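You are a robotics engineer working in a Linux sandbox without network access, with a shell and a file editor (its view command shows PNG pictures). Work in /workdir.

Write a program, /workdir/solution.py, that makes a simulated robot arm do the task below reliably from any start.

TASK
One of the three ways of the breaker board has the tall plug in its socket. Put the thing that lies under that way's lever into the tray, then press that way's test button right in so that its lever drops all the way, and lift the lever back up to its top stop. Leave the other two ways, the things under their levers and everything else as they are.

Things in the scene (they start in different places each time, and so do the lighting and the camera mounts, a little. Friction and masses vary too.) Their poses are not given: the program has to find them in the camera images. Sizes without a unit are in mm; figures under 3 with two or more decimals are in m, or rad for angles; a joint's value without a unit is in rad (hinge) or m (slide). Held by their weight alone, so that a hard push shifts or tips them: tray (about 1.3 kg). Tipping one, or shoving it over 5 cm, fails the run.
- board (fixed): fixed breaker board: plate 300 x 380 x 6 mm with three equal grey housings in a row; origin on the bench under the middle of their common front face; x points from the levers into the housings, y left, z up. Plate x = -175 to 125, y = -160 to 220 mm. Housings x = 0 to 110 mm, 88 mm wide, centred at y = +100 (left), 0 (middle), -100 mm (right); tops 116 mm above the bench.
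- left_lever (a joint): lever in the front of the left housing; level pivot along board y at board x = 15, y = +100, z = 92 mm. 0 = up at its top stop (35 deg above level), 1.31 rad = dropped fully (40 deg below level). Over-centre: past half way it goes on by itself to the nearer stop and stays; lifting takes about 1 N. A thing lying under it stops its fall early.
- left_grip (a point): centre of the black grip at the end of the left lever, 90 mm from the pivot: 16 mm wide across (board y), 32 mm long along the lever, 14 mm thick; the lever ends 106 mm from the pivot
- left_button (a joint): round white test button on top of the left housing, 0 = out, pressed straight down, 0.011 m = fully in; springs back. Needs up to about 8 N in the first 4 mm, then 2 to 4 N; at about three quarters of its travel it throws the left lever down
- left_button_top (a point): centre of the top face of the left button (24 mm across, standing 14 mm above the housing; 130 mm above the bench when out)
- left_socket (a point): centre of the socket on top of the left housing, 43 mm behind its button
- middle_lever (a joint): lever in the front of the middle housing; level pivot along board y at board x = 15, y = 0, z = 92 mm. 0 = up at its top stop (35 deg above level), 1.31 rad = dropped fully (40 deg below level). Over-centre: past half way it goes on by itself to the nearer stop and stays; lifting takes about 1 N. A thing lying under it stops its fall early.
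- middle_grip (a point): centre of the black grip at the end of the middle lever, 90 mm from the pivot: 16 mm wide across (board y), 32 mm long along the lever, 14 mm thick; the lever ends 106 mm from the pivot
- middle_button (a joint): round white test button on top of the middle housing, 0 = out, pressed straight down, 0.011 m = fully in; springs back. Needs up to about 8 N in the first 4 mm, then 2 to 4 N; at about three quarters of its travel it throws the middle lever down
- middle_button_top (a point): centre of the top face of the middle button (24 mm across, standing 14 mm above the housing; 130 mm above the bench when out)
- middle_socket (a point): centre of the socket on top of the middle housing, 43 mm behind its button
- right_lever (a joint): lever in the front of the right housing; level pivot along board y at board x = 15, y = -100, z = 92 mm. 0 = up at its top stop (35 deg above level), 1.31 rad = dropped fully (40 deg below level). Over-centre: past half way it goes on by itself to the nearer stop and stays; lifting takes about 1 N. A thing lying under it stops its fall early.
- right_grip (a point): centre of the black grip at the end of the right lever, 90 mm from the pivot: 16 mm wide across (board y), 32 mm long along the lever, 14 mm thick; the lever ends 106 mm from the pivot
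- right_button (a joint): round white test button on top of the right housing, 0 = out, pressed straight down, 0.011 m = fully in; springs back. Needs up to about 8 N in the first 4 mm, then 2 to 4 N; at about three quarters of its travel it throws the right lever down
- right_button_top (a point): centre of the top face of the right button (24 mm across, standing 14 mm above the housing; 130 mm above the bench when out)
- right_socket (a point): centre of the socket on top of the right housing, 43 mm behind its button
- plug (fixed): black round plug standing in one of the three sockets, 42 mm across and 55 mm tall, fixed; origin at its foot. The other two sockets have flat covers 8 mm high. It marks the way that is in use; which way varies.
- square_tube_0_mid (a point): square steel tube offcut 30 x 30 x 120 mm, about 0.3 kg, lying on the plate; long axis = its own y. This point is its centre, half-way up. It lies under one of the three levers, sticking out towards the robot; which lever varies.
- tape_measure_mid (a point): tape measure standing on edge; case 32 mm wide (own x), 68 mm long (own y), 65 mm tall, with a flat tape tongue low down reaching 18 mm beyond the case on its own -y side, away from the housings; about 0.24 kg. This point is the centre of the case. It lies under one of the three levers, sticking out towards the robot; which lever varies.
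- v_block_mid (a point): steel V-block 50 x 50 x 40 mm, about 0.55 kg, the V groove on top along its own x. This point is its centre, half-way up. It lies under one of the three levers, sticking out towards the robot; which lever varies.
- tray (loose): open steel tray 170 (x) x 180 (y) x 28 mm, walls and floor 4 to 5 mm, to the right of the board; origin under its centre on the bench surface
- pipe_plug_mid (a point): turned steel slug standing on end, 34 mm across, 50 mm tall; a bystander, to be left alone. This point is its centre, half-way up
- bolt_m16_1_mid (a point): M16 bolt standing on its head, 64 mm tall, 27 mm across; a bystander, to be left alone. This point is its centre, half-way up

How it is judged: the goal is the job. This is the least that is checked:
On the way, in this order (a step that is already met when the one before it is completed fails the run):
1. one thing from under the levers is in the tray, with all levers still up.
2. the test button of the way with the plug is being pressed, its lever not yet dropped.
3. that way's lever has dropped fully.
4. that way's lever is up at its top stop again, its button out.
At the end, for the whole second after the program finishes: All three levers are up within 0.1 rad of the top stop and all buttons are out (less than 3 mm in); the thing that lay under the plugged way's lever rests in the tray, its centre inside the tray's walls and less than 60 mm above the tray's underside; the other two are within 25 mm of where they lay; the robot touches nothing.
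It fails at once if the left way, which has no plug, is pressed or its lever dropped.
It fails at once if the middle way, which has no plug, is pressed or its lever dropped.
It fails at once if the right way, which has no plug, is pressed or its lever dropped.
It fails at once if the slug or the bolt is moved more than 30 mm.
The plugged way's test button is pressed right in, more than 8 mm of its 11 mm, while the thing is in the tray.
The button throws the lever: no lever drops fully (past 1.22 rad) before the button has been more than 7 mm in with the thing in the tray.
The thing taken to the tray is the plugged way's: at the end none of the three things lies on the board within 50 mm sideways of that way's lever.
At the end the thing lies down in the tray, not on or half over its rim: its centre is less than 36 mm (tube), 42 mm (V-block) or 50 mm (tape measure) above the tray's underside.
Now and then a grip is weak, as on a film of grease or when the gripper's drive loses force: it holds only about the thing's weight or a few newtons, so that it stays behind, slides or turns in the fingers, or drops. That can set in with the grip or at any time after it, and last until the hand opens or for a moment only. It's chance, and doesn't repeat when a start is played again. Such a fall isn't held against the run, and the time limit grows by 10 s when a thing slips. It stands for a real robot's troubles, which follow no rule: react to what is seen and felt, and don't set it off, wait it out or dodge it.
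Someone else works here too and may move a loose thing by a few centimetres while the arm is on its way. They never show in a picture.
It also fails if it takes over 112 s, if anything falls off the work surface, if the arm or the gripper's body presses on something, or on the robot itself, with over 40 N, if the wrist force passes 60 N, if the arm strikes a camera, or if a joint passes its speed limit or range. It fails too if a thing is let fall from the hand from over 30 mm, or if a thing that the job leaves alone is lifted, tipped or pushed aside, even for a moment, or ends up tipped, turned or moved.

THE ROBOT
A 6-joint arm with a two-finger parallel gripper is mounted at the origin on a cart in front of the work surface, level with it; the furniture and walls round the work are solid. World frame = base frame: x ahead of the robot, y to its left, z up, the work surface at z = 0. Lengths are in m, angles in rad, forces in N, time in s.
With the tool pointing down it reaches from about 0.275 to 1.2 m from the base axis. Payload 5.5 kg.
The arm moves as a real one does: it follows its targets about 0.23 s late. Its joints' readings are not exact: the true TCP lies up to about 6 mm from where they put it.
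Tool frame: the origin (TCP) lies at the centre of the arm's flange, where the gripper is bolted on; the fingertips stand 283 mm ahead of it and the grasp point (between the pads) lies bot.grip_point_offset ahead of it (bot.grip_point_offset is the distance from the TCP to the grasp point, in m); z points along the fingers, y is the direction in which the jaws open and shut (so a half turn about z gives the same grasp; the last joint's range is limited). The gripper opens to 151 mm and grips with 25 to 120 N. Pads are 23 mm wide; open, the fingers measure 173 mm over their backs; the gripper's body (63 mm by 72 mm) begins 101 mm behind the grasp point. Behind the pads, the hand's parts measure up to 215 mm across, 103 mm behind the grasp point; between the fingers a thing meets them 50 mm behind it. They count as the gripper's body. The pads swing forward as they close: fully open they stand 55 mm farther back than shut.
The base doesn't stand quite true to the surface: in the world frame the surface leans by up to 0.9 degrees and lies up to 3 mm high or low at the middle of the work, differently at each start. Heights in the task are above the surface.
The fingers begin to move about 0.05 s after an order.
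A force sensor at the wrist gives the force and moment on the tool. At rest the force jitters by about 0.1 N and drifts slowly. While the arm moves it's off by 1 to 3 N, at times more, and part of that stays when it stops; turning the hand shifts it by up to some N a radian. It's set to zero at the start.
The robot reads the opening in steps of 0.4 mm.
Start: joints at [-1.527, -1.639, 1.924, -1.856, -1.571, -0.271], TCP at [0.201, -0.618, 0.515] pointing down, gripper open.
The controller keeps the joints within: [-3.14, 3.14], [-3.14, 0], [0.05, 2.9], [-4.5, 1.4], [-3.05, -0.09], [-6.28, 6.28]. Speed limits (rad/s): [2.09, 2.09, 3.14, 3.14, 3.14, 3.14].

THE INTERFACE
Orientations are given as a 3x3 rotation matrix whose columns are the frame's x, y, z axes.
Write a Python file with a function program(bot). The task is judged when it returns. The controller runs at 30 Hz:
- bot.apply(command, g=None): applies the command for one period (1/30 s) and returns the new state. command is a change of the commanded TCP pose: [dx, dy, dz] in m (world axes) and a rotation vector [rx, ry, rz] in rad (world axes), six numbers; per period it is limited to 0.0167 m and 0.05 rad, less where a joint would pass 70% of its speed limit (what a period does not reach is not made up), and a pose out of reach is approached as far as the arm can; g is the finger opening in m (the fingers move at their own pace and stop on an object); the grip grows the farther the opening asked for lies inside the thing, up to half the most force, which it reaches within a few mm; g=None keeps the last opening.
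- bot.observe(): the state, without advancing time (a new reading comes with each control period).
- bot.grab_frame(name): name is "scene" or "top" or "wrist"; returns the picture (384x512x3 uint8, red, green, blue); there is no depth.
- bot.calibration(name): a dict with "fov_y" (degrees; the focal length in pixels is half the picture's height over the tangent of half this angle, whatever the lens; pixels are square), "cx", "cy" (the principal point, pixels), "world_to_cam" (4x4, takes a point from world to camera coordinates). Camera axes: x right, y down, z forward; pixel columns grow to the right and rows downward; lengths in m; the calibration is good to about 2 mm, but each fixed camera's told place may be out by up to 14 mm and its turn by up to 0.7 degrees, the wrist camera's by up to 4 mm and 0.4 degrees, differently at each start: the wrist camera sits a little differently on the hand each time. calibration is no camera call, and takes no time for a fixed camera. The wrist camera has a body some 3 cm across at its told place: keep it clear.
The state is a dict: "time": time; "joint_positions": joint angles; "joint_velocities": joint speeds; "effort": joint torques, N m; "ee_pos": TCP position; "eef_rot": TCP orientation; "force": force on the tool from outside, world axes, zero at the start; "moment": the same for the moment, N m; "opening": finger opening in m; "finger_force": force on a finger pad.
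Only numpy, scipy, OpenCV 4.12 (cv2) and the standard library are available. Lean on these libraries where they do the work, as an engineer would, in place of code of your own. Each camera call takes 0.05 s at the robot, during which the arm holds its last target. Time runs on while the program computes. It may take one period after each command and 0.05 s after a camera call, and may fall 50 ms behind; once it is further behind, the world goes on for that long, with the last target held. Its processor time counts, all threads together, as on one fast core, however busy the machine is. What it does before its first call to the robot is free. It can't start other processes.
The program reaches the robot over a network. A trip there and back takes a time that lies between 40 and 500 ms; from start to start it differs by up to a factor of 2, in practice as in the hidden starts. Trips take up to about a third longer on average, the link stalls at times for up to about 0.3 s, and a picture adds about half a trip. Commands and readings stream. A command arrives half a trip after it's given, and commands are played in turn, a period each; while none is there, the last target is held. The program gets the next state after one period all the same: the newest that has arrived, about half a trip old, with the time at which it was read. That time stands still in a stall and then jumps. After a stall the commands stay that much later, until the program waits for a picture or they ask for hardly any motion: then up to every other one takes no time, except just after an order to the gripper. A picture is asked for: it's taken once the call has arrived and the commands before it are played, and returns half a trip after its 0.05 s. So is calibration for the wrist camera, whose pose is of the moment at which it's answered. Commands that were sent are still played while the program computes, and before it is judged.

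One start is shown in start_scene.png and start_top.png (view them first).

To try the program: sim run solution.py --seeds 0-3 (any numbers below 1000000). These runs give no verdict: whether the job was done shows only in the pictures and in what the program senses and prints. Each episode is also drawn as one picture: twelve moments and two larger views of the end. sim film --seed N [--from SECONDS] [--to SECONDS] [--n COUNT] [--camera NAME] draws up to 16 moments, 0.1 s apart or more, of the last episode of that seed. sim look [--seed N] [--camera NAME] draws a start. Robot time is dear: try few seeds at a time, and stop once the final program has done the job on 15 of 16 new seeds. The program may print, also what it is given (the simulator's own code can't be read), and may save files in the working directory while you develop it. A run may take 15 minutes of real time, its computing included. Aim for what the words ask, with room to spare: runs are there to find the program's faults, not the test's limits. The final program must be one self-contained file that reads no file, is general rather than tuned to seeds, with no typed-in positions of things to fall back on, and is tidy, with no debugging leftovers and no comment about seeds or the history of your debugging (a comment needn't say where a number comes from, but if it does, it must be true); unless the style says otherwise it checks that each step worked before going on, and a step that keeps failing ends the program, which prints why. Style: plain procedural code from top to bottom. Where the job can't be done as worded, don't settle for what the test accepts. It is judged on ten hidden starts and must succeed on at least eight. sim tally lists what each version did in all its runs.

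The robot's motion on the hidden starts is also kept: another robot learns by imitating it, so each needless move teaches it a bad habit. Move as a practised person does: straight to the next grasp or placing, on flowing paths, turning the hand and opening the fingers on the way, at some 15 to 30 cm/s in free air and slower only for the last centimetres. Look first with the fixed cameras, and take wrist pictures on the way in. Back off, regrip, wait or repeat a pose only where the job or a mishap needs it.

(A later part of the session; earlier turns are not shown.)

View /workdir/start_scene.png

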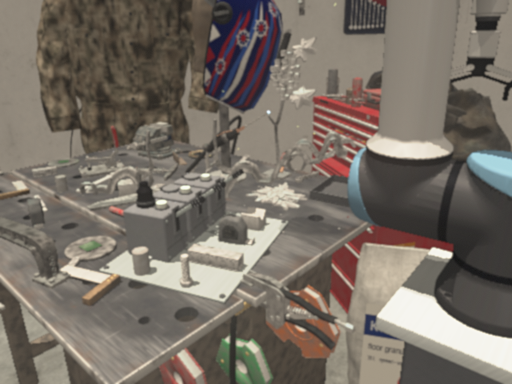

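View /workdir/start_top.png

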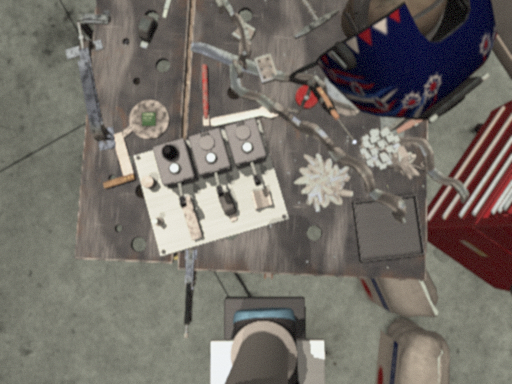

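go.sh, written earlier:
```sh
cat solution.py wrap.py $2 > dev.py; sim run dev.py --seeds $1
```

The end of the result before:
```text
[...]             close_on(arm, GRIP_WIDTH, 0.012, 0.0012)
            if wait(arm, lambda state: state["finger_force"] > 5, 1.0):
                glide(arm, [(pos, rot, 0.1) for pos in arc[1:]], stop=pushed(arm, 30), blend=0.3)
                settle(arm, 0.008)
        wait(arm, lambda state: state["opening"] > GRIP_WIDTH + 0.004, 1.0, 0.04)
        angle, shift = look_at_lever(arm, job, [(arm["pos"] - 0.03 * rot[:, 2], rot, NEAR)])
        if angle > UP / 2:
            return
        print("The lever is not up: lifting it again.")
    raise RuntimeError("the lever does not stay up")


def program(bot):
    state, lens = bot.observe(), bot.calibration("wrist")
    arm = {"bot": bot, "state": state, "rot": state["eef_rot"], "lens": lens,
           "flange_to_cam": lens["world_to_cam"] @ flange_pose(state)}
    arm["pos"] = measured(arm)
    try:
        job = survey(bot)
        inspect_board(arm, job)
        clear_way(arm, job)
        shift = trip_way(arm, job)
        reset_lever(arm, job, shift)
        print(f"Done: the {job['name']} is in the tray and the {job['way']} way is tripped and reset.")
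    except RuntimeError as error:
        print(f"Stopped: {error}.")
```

```bash
cd /workdir; python3 - <<'E'
s=open('solution.py').read()
def rep(a,b):
    global s
    assert s.count(a)==1,a
    s=s.replace(a,b)
a=s.index("def pick(");b=s.index("def check_placing")
s=s[:a]+'''def pick(arm, job):
    """Reach down and grip the thing; tells whether it is held firmly."""
    pos, rot, tilt, room = plan_grasp(job)
    width = job["rest"]["size"][1]
    if room < 0.002:
        raise RuntimeError(f"there is no room for the fingers beside the {job['name']}")
    legs = [(pos - 0.06 * rot[:, 2], rot, NEAR), (pos - 0.02 * rot[:, 2], rot, NEAR), (pos, rot, SLOW)]
    if not glide(arm, legs, width + 2 * room, pushed(arm, 12)):
        return False
    close_on(arm, width, room, 0.012)
    wait(arm, lambda state: state["finger_force"] > FIRM_GRIP or dropped(job, state), 1.0)
    job.update(tilt=tilt, in_hand=np.linalg.inv(upright_hand(arm, tilt)) @ job["thing"], slackened=False)
    return arm["state"]["finger_force"] > FIRM_GRIP and abs(arm["state"]["opening"] - width) < 0.008


def dropped(job, state):
    return state["opening"] < job["rest"]["size"][1] - 0.009


def tray_spot(job, above):
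    """Where the grasp point is when the thing hangs this far above its place in the tray.

    The place is in the tray's near left part, which keeps the hand from what overhangs the far side.
    """
    length, _, height = job["rest"]["size"]
    centre = (-np.clip(0.048 - length / 2, 0.005, 0.02), 0.015, TRAY_FLOOR + height / 2 + above)
    return at(job["tray"], centre - job["in_hand"][:3, 3])


def carry(arm, job):
    """Lift the thing, draw it out from under the lever and bring it over the tray; tells whether it came."""
    board, (length, _, height) = job["board"], job["rest"]["size"]
    ahead, _, up = job["in_hand"][:3, 3]
    x, y, z = within(board, arm["pos"])
    others = [within(board, points) for points in job["others"]]
    tops = [points[:, 2].max() for points in others if points[:, 1].mean() < y]
    cruise = max(tops + [0.035, height - 0.01]) + 0.025 + height / 2 - up

    rot = hand(job["tray"], job["tilt"])
    hover = clear_of_base(tray_spot(job, 0.05) - 0.025 * job["tray"][:3, 0], rot)
    legs = [(at(board, (x, y, z + max(0.04, height - 0.015))), arm["rot"], NEAR)]
    if y > -0.2:
        out = at(board, (min(x, -0.125, LEVER_TIP_X - 0.008 - length / 2 - ahead), y, cruise))
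        past = np.r_[(out[:2] + hover[:2]) / 2, out[2]]
        halfway = Rotation.from_matrix([arm["rot"], rot]).mean().as_matrix()
        legs += [(clear_of_base(out, arm["rot"]), arm["rot"], NEAR), (clear_of_base(past, halfway), halfway, FAST)]

    def watch_grip(state):
        job["slackened"] |= state["finger_force"] < FIRM_GRIP
        return dropped(job, state)

    return glide(arm, legs + [(hover, rot, FAST)], stop=watch_grip)


def aim_at_tray(arm, job):
    """See how the thing sits in the hand and where the tray is now; tells whether the thing is still held."""
    view = look(arm)
    if dropped(job, arm["state"]):
        return False
    job["slackened"] |= arm["state"]["finger_force"] < FIRM_GRIP
    grasp, model = upright_hand(arm, job["tilt"]), job["rest"]["model"]
    expected = grasp @ job["in_hand"]
    seen = search([view], model, expected, 0.021, 0, 0.003, 0.01)[1]
    if score_at(view, model, seen) > max(FOUND_SCORE, score_at(view, model, expected) + 0.05):
        job["in_hand"][0, 3] = within(grasp, seen[:3, 3])[0]
    hide(view, at(grasp @ job["in_hand"], box_corners(job["rest"]["size"] + 0.004)))
    if not find_tray(view, job):
        raise RuntimeError("the wrist camera does not show the tray")
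    return True


def set_down(arm, job):
    """Lower the thing to the tray's floor and let go; tells whether the fingers opened.

    A firm grip is eased for the last part, so that a thing which hangs low slides up the pads as it
    lands. After a grip has slackened the thing may hang much lower: then ease at once and go slowly.
    """
    width, rot = job["rest"]["size"][1], hand(job["tray"], job["tilt"])
    light_grip = min(width - 0.0005, arm["state"]["opening"] + 0.002)
    ease_below = tray_spot(job, 0.07 if job["slackened"] else 0.023)[2]
    speeds = (0.04, 0.03, 0.03) if job["slackened"] else (NEAR, 0.1, 0.04)
    legs = [(tray_spot(job, above), rot, speed) for above, speed in zip((0.036, 0.013, 0.0015), speeds)]
    landed = pushed(arm, 20)

    def ease(pos):
        return light_grip if pos[2] < ease_below and arm["state"]["finger_force"] > FIRM_GRIP else None

    if glide(arm, legs, ease, landed):
        wait(arm, lambda state: landed(state) or np.linalg.norm(measured(arm) - arm["pos"]) < 0.003, 1.0)
    else:
        step(arm, measured(arm), rot)
    job["thing"] = job["tray"] @ frame(*within(job["tray"], tray_spot(job, 0))) @ job["in_hand"]
    return wait(arm, lambda state: state["opening"] > width + 0.004, 1.5, width + 0.026)


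'''+s[b:]
rep("if pick(arm, job) and place(arm, job) and check_placing(arm, job):","if all(action(arm, job) for action in (pick, carry, aim_at_tray, set_down, check_placing)):")
rep("max(0, 0.16 - arm","max(0, 0.18 - arm");rep("(-0.06, 0, 0.12)","(-0.06, 0, 0.155)")
rep('''        if score > 0.8 * FOUND_SCORE and previous is not None and np.linalg.norm(job["thing"][:3, 3] - previous) < 0.02:
''','''        if score > 0.8 * FOUND_SCORE and np.linalg.norm(job["thing"][:3, 3] - previous) < 0.02:
''');rep("previous = None","previous = np.full(3, np.inf)")
rep('''        step(arm, p[:3], Rotation.from_rotvec(p[3:]).as_matrix() @ start, opening(p[:3]) if callable(opening) else opening)
''','''        pos, rot = p[:3], Rotation.from_rotvec(p[3:]).as_matrix() @ start
        step(arm, pos, rot, opening(pos) if callable(opening) else opening)
''')
open('solution.py','w').write(s)
E
awk 'length>120{print FILENAME": "FNR": "length}' solution.py
sed -i "s/pick place check/pick carry aim_at_tray set_down check/; s/in('place',/in('aim_at_tray',/" wrap.py; sed -i "s/'place'/'carry'/; s/randint(25,80)/randint(30,65)/" fault.py; sh go.sh 16-19 fault.py | grep -v "search 2"
```

```text
seed 16: ran (37.86 s, 2.52 s of it while the program computed)
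  peaks (forces smoothed over 0.04 s; joint_speed as a share of its limit): {'wrist_N': 21.48, 'joint_speed': 0.48}; upsets: ['tray was moved 20 mm at 2.8 s']
  printed:
    survey 0.1-1.0  dF 0 
    inspect_board 1.0-5.6 None dF 6 ('tape measure', 'left', [-90.0, 98.0, 39.0], [-90.0, 99.0, 39.0])
    pick 5.6-8.0 True dF 11 
       INJECT 49
    carry 8.0-10.1 False dF 9 
    The tape measure is not safely in the tray: looking for it.
       search 1 0.51 [10.2 -3.9 -0. ] 2
       search 1 0.43 [-6.1 -2.1 -0. ] -6
       search 1 0.37 [-0.1 -1.7  0. ] 5
    find_again 10.1-15.6 None dF 2 
    pick 15.6-18.0 True dF 9 
    carry 18.0-19.6 True dF 13 
       search 1 0.32 [-0.7  0.   0. ] 1
       search 1 0.36 [-1.  0. -0.] 0
    aim_at_tray 19.6-20.4 True dF 1 
    set_down 20.4-22.1 True dF 3 
       search 1 0.46 [-3.7 -3.1  0. ] 7
    check_placing 22.1-23.7 True dF 2 
    press_button 23.7-28.5 True dF 16 touch 148.1 end 137.8 hump 13.9
    look_at_lever 28.6-30.5 (np.float64(-0.6981317007977318), np.float64(-0.0005)) dF 13 
    look_at_lever 34.8-36.4 (np.float64(0.6108652381980153), np.float64(0.0)) dF 1 
    Done: the tape measure is in the tray and the left way is tripped and reset.
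    rec 21
seed 17: ran (25.82 s, 0.92 s of it while the program computed)
  peaks (forces smoothed over 0.04 s; joint_speed as a share of its limit): {'wrist_N': 28.0, 'joint_speed': 0.36}
  printed:
    survey 0.1-0.9  dF 0 
    inspect_board 0.9-4.9 None dF 3 ('V-block', 'right', [-92.0, -102.0, 26.0], [-93.0, -102.0, 26.0])
    pick 4.9-7.4 True dF 15 
    carry 7.4-9.3 True dF 8 
       search 1 0.51 [-2.3  0.8 -0. ] -0
       search 1 0.42 [ -5. -10.  -0.] 1
    aim_at_tray 9.3-10.0 True dF 2 
    set_down 10.0-11.6 True dF 4 
       search 1 0.69 [-1.5  0.   0. ] 0
    check_placing 11.6-13.1 True dF 2 
    press_button 13.1-17.1 True dF 17 touch 150.9 end 139.6 hump 14.4
    look_at_lever 17.2-19.0 (np.float64(-0.6108652381980153), np.float64(-0.0005)) dF 14 
    look_at_lever 23.0-24.4 (np.float64(0.6108652381980153), np.float64(-0.0005)) dF 2 
    Done: the V-block is in the tray and the right way is tripped and reset.
    rec 19
seed 18: ran (34.77 s, 2.56 s of it while the program computed)
  peaks (forces smoothed over 0.04 s; joint_speed as a share of its limit): {'wrist_N': 23.54, 'joint_speed': 0.42}; upsets: ['tray was moved 35 mm at 9.0 s']
  printed:
    survey 0.1-0.9  dF 0 
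    inspect_board 0.9-5.2 None dF 3 ('tape measure', 'right', [-89.0, -100.0, 38.0], [-90.0, -100.0, 38.0])
    pick 5.2-7.3 True dF 14 
       INJECT 48
    carry 7.3-9.4 False dF 9 
    The tape measure is not safely in the tray: looking for it.
       search 1 0.50 [ 3. 21.  0.] 1
       search 1 0.38 [-6.8 -0.7 -0. ] 0
       search 1 0.47 [-6.7  0.  -0. ] -2
    find_again 9.4-14.7 None dF 2 
    pick 14.7-17.1 True dF 32 
    carry 17.1-18.3 True dF 17 
       search 1 0.32 [ 3.  -1.5 -0. ] 0
       search 1 0.41 [1. 0. 0.] 0
    aim_at_tray 18.3-18.9 True dF 1 
    set_down 18.9-20.5 True dF 3 
       search 1 0.51 [ 1.5 -2.3 -0. ] 0
    check_placing 20.5-22.1 True dF 2 
    press_button 22.1-26.0 True dF 17 touch 149.5 end 138.9 hump 14.3
    look_at_lever 26.0-27.8 (np.float64(-0.6981317007977318), np.float64(-0.0005)) dF 13 
    look_at_lever 32.0-33.3 (np.float64(0.6108652381980153), np.float64(0.0)) dF 2 
    Done: the tape measure is in the tray and the right way is tripped and reset.
    rec 20
seed 19: ran (44.53 s, 3.43 s of it while the program computed)
  peaks (forces smoothed over 0.04 s; joint_speed as a share of its limit): {'wrist_N': 20.76, 'joint_speed': 0.48}
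  printed:
    survey 0.1-1.1  dF 0 
    inspect_board 1.1-6.3 None dF 2 ('V-block', 'left', [-96.0, 102.0, 26.0], [-96.0, 102.0, 26.0])
    pick 6.3-8.7 True dF 10 
       INJECT 48
    carry 8.7-10.8 False dF 8 
    The V-block is not safely in the tray: looking for it.
       search 1 0.32 [ 0.7 -6.   0. ] 2
       search 1 0.68 [-0.7 -0.   0. ] 0
    find_again 10.8-18.9 None dF 3 
    pick 18.9-22.9 True dF 6 
    carry 22.9-25.4 True dF 10 
       search 1 0.42 [8.2 3.  0. ] -1
       search 1 0.39 [-14.  -12.1  -0. ] 2
    aim_at_tray 25.4-26.4 True dF 3 
    set_down 26.4-28.1 True dF 8 
       search 1 0.76 [-0.8 -0.8 -0. ] 0
    check_placing 28.1-29.9 True dF 2 
    press_button 29.9-35.0 True dF 15 touch 147.6 end 137.5 hump 13.1
    look_at_lever 35.0-37.0 (np.float64(-0.6981317007977318), np.float64(-0.0005)) dF 13 
    look_at_lever 41.5-43.0 (np.float64(0.6108652381980153), np.float64(0.0)) dF 1 
    Done: the V-block is in the tray and the left way is tripped and reset.
    rec 22
seed 16 drawn, picture: /workdir/pics/film_46_16.png
seed 17 drawn, picture: /workdir/pics/film_46_17.png
seed 18 drawn, picture: /workdir/pics/film_46_18.png
seed 19 drawn, picture: /workdir/pics/film_46_19.png
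4 run
```

```bash
cd /workdir; sim run solution.py --seeds 100-107
```

```text
seed 100: ran (27.84 s, 0.76 s of it while the program computed)
  peaks (forces smoothed over 0.04 s; joint_speed as a share of its limit): {'wrist_N': 16.96, 'joint_speed': 0.44}
  printed:
    Done: the V-block is in the tray and the middle way is tripped and reset.
seed 101: ran (25.32 s, 0.78 s of it while the program computed)
  peaks (forces smoothed over 0.04 s; joint_speed as a share of its limit): {'wrist_N': 21.38, 'joint_speed': 0.35}
  printed:
    Done: the V-block is in the tray and the right way is tripped and reset.
seed 102: ran (26.77 s, 0.76 s of it while the program computed)
  peaks (forces smoothed over 0.04 s; joint_speed as a share of its limit): {'wrist_N': 28.62, 'joint_speed': 0.34}; upsets: ['tray was moved 26 mm at 2.8 s']
  printed:
    Done: the V-block is in the tray and the right way is tripped and reset.
seed 103: ran (29.17 s, 0.78 s of it while the program computed)
  peaks (forces smoothed over 0.04 s; joint_speed as a share of its limit): {'wrist_N': 24.72, 'joint_speed': 0.5}; upsets: ['tray was moved 18 mm at 10.0 s']
  printed:
    Done: the tape measure is in the tray and the left way is tripped and reset.
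seed 104: ran (28.77 s, 0.75 s of it while the program computed)
  peaks (forces smoothed over 0.04 s; joint_speed as a share of its limit): {'wrist_N': 19.35, 'joint_speed': 0.46}
  printed:
    Done: the tube is in the tray and the middle way is tripped and reset.
seed 105: ran (26.42 s, 0.72 s of it while the program computed)
  peaks (forces smoothed over 0.04 s; joint_speed as a share of its limit): {'wrist_N': 17.19, 'joint_speed': 0.37}; upsets: ['tray was moved 29 mm at 8.8 s']
  printed:
    Done: the tape measure is in the tray and the right way is tripped and reset.
seed 106: ran (27.97 s, 0.79 s of it while the program computed)
  peaks (forces smoothed over 0.04 s; joint_speed as a share of its limit): {'wrist_N': 20.97, 'joint_speed': 0.37}
  printed:
    Done: the V-block is in the tray and the middle way is tripped and reset.
seed 107: ran (27.1 s, 0.83 s of it while the program computed)
  peaks (forces smoothed over 0.04 s; joint_speed as a share of its limit): {'wrist_N': 16.82, 'joint_speed': 0.49}
  printed:
    Done: the V-block is in the tray and the left way is tripped and reset.
seed 100 drawn, picture: /workdir/pics/film_54_100.png
seed 101 drawn, picture: /workdir/pics/film_54_101.png
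seed 102 drawn, picture: /workdir/pics/film_54_102.png
seed 103 drawn, picture: /workdir/pics/film_54_103.png
seed 104 drawn, picture: /workdir/pics/film_54_104.png
seed 105 drawn, picture: /workdir/pics/film_54_105.png
seed 106 drawn, picture: /workdir/pics/film_54_106.png
seed 107 drawn, picture: /workdir/pics/film_54_107.png
8 run
```

```bash
cd /workdir; sim run solution.py --seeds 108-115 | grep -v drawn; sim tally | tail -4; python3 - <<'E'
import cv2,glob,numpy as np
for n,r in enumerate((range(100,108),range(108,116))):
    L=[]
    for s in r:
        im=cv2.imread(glob.glob(f'pics/film_*_{s}.png')[0])[675:];im=np.hstack([im[:300,50:550],im[100:400,700:1150]]);cv2.putText(im,str(s),(5,290),0,1,(0,255,255),2);L.append(im)
    cv2.imwrite(f'z{n}.png',np.vstack([np.hstack(L[i:i+2]) for i in range(0,8,2)]))
E
```

View /workdir/z0.png

View /workdir/z1.png

```text
seed 108: ran (28.14 s, 0.77 s of it while the program computed)
  peaks (forces smoothed over 0.04 s; joint_speed as a share of its limit): {'wrist_N': 18.81, 'joint_speed': 0.47}; upsets: ['tray was moved 27 mm at 10.1 s']
  printed:
    Done: the V-block is in the tray and the left way is tripped and reset.
seed 109: ran (29.0 s, 0.82 s of it while the program computed)
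  peaks (forces smoothed over 0.04 s; joint_speed as a share of its limit): {'wrist_N': 19.59, 'joint_speed': 0.47}
  printed:
    Done: the tube is in the tray and the left way is tripped and reset.
seed 110: ran (26.85 s, 0.78 s of it while the program computed)
  peaks (forces smoothed over 0.04 s; joint_speed as a share of its limit): {'wrist_N': 21.64, 'joint_speed': 0.43}
  printed:
    Done: the tape measure is in the tray and the middle way is tripped and reset.
seed 111: ran (24.88 s, 0.81 s of it while the program computed)
  peaks (forces smoothed over 0.04 s; joint_speed as a share of its limit): {'wrist_N': 21.42, 'joint_speed': 0.37}
  printed:
    Done: the V-block is in the tray and the right way is tripped and reset.
seed 112: ran (28.62 s, 0.76 s of it while the program computed)
  peaks (forces smoothed over 0.04 s; joint_speed as a share of its limit): {'wrist_N': 20.42, 'joint_speed': 0.48}
  printed:
    Done: the V-block is in the tray and the middle way is tripped and reset.
seed 113: ran (25.66 s, 0.78 s of it while the program computed)
  peaks (forces smoothed over 0.04 s; joint_speed as a share of its limit): {'wrist_N': 31.26, 'joint_speed': 0.38}
  printed:
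    Done: the V-block is in the tray and the right way is tripped and reset.
seed 114: ran (28.57 s, 0.75 s of it while the program computed)
  peaks (forces smoothed over 0.04 s; joint_speed as a share of its limit): {'wrist_N': 20.98, 'joint_speed': 0.39}
  printed:
    Done: the V-block is in the tray and the middle way is tripped and reset.
seed 115: ran (27.78 s, 0.74 s of it while the program computed)
  peaks (forces smoothed over 0.04 s; joint_speed as a share of its limit): {'wrist_N': 18.69, 'joint_speed': 0.34}
  printed:
    Done: the V-block is in the tray and the right way is tripped and reset.
8 run
version 8, dev.py: 2 runs, on seeds 11-12; peak wrist force 62 N, highest fall 0 mm, largest shift of a thing to be left alone 0 mm
version 9, dev.py: 4 runs, on seeds 12-15; peak wrist force 60 N, highest fall 61 mm, largest shift of a thing to be left alone 0 mm
version 10, dev.py: 4 runs, on seeds 16-19; peak wrist force 28 N, highest fall 64 mm, largest shift of a thing to be left alone 0 mm
version 11, solution.py as it stands: 16 runs, on seeds 100-115; peak wrist force 31 N, highest fall 4 mm, largest shift of a thing to be left alone 0 mm
```

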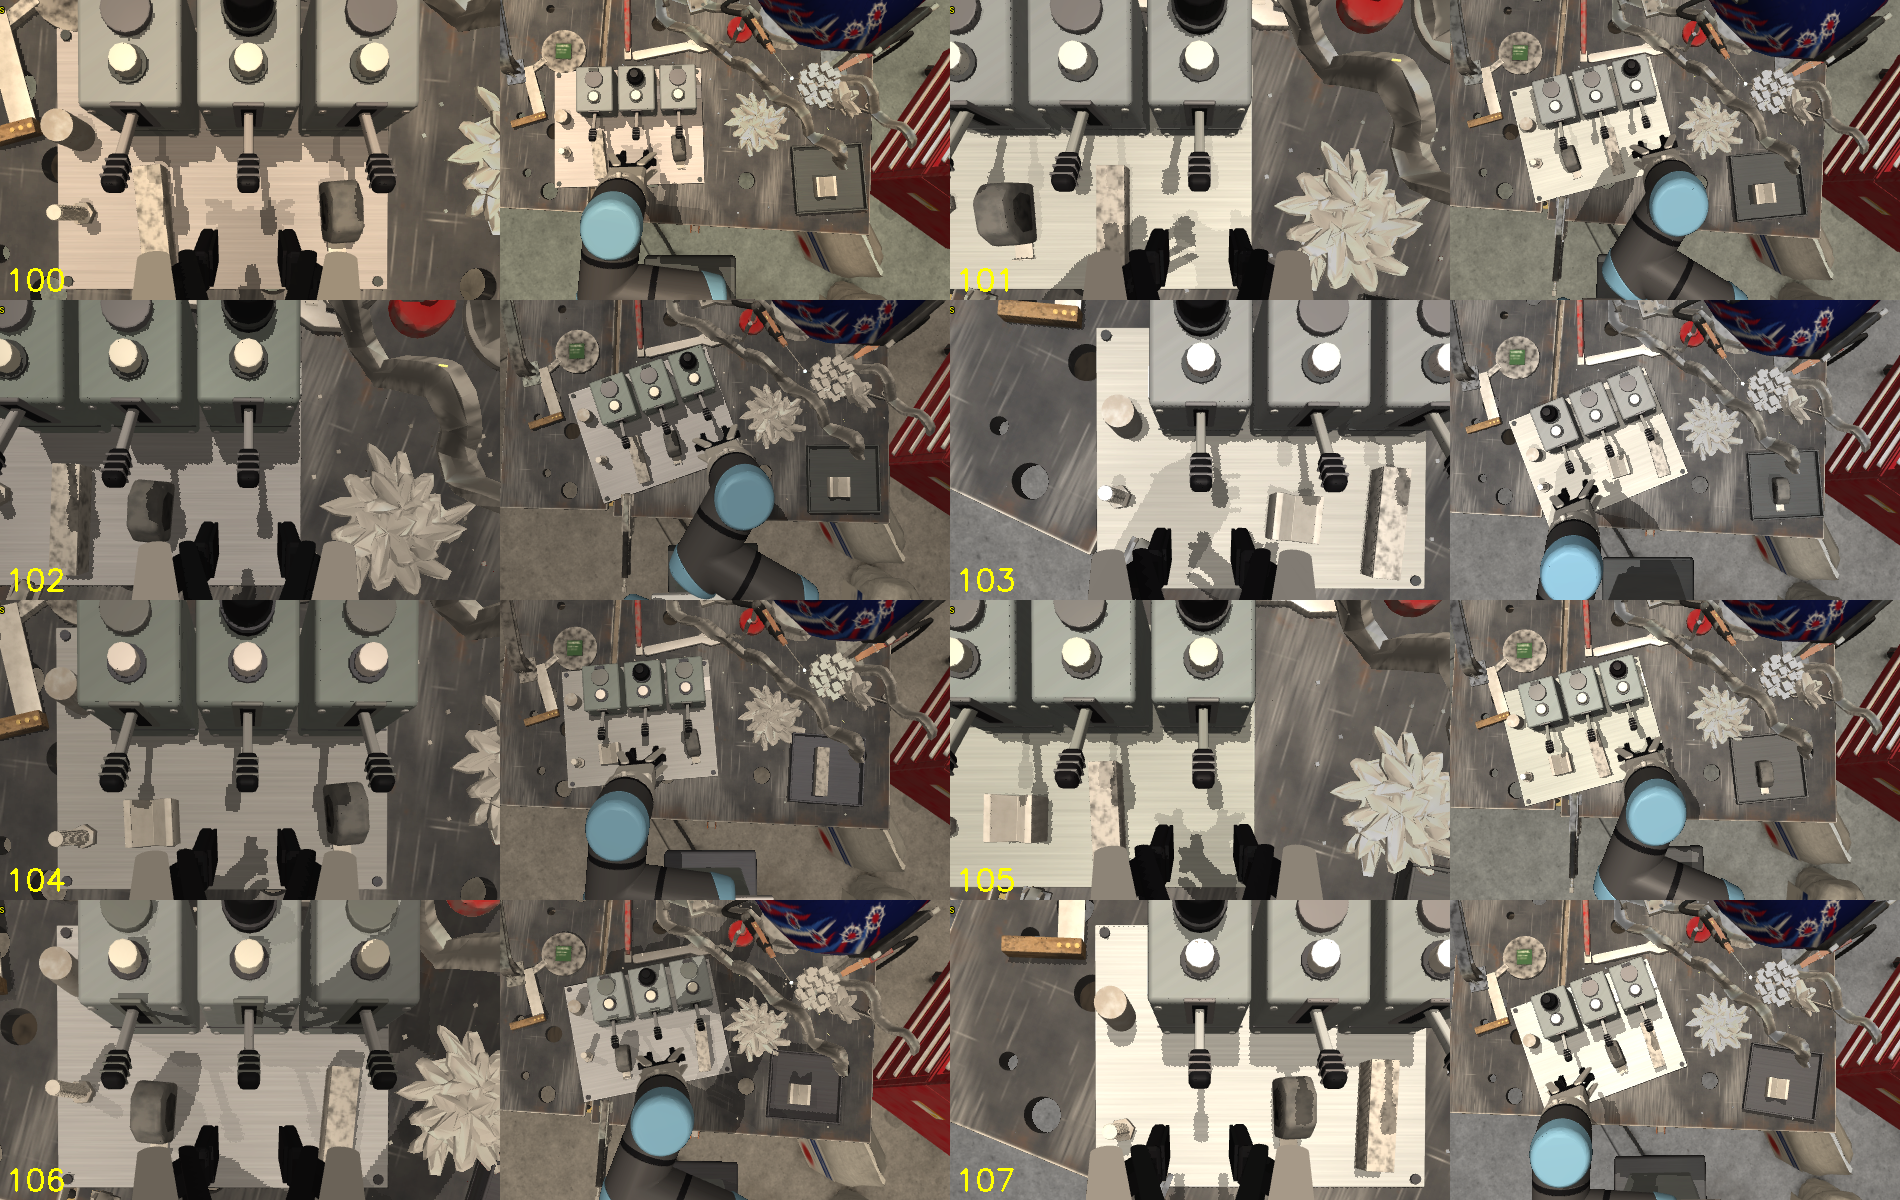

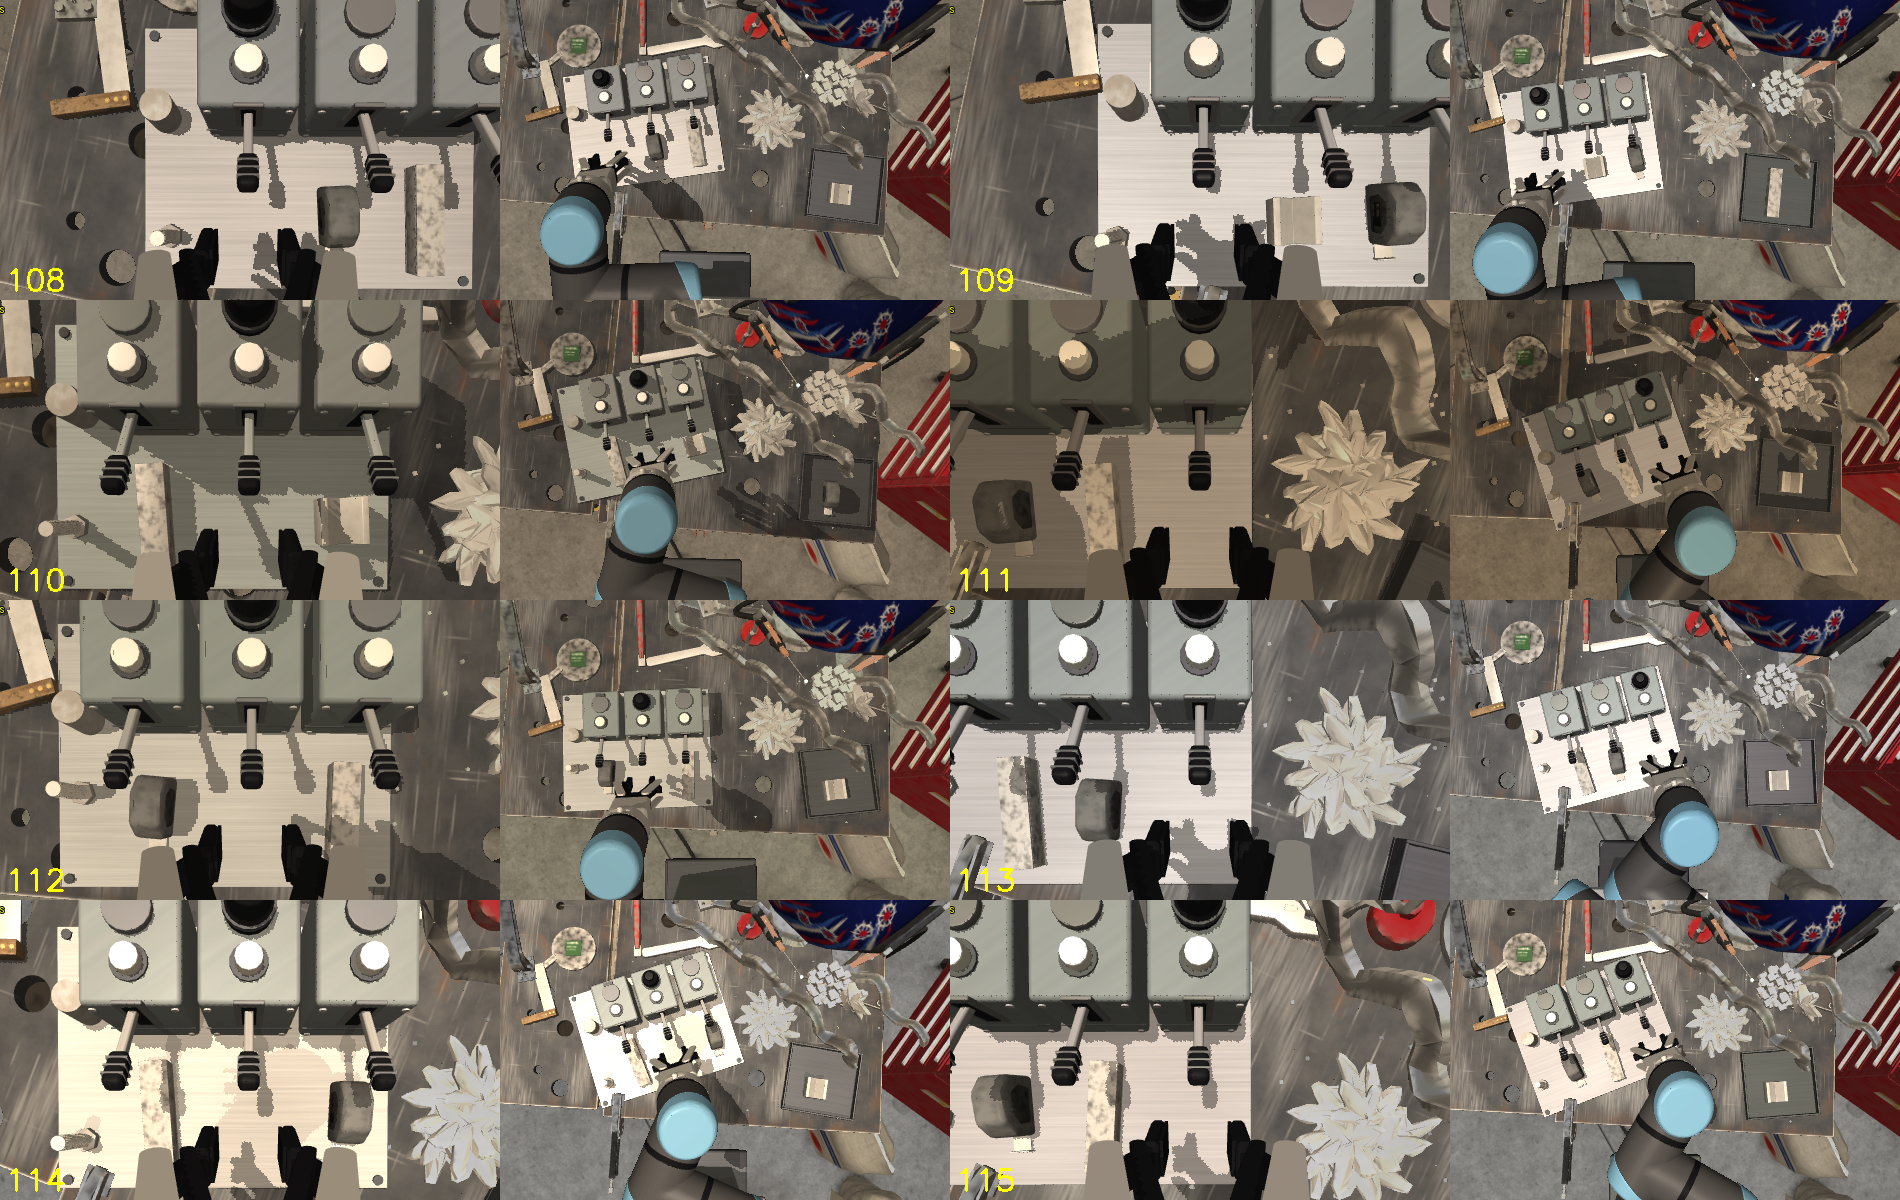

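```bash
cd /workdir; python3 - <<'E'
import ast,re
s=open('solution.py').read();t=ast.parse(s)
names=[n.name for n in t.body if isinstance(n,ast.FunctionDef)]+[x.id for n in t.body if isinstance(n,ast.Assign) for x in ast.walk(n.targets[0]) if isinstance(x,ast.Name)]
print('unused:',[n for n in names if len(re.findall(r'\b'+n+r'\b',s))<2],len(s.splitlines()),'lines')
E
grep -nE "seed|open\(|pickle|debug" solution.py; sed -n 1,36p solution.py; sim tally | tail -1
```

```text
unused: ['program'] 835 lines
"""Clear the plugged way of the breaker board, trip it with its test button and reset its lever.

Things are found by matching edge models of their known shapes to the pictures: roughly with the
top camera, then closely with the wrist camera. The hand leans back towards the robot so that its
body stays clear of the raised levers. Arm positions are those of the grasp point; units are SI.
"""
from itertools import product

import cv2
import numpy as np
from scipy.optimize import least_squares, linear_sum_assignment
from scipy.spatial.transform import Rotation

cv2.setNumThreads(1)

# The board, in its own frame, and the tray.
WAYS = {"left": 0.1, "middle": 0.0, "right": -0.1}
PLATE_Z, BUTTON_X, BUTTON_Z, SOCKET_X = 0.006, 0.0355, 0.130, 0.0785
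PIVOT_X, PIVOT_Z, GRIP_RADIUS, GRIP_WIDTH = 0.015, 0.092, 0.090, 0.016
UP, DOWN = np.radians(35), np.radians(-40)
LEVER_TIP_X, LEVER_TIP_Z = -0.076, 0.147
TRAY_INSIDE, TRAY_FLOOR, TRAY_RIM = np.array([0.081, 0.086]), 0.0045, 0.028

# The hand and its motion.
DT = 1 / 30
FAST, NEAR, SLOW = 0.27, 0.15, 0.06
TILT, PRESS_TILT = np.radians(18), np.radians(7)
TIP_REACH = 0.283                # flange to shut fingertips
FINGERTIP_DROP = 0.019           # grasp point down to the lowest corner of the tilted fingertips
WRIST_REACH = 0.382              # wrist axes to grasp point
MIN_WRIST_RADIUS = 0.27          # keeps the wrist clear of the base
LOOK_OPENING = 0.085
FIRM_GRIP = 45                   # N on a pad; a sound grip gives about 60
TRIES = 4

# Edge matching scores run from -1 to 1.
version 11, solution.py as it stands: 16 runs, on seeds 100-115; peak wrist force 31 N, highest fall 4 mm, largest shift of a thing to be left alone 0 mm
```

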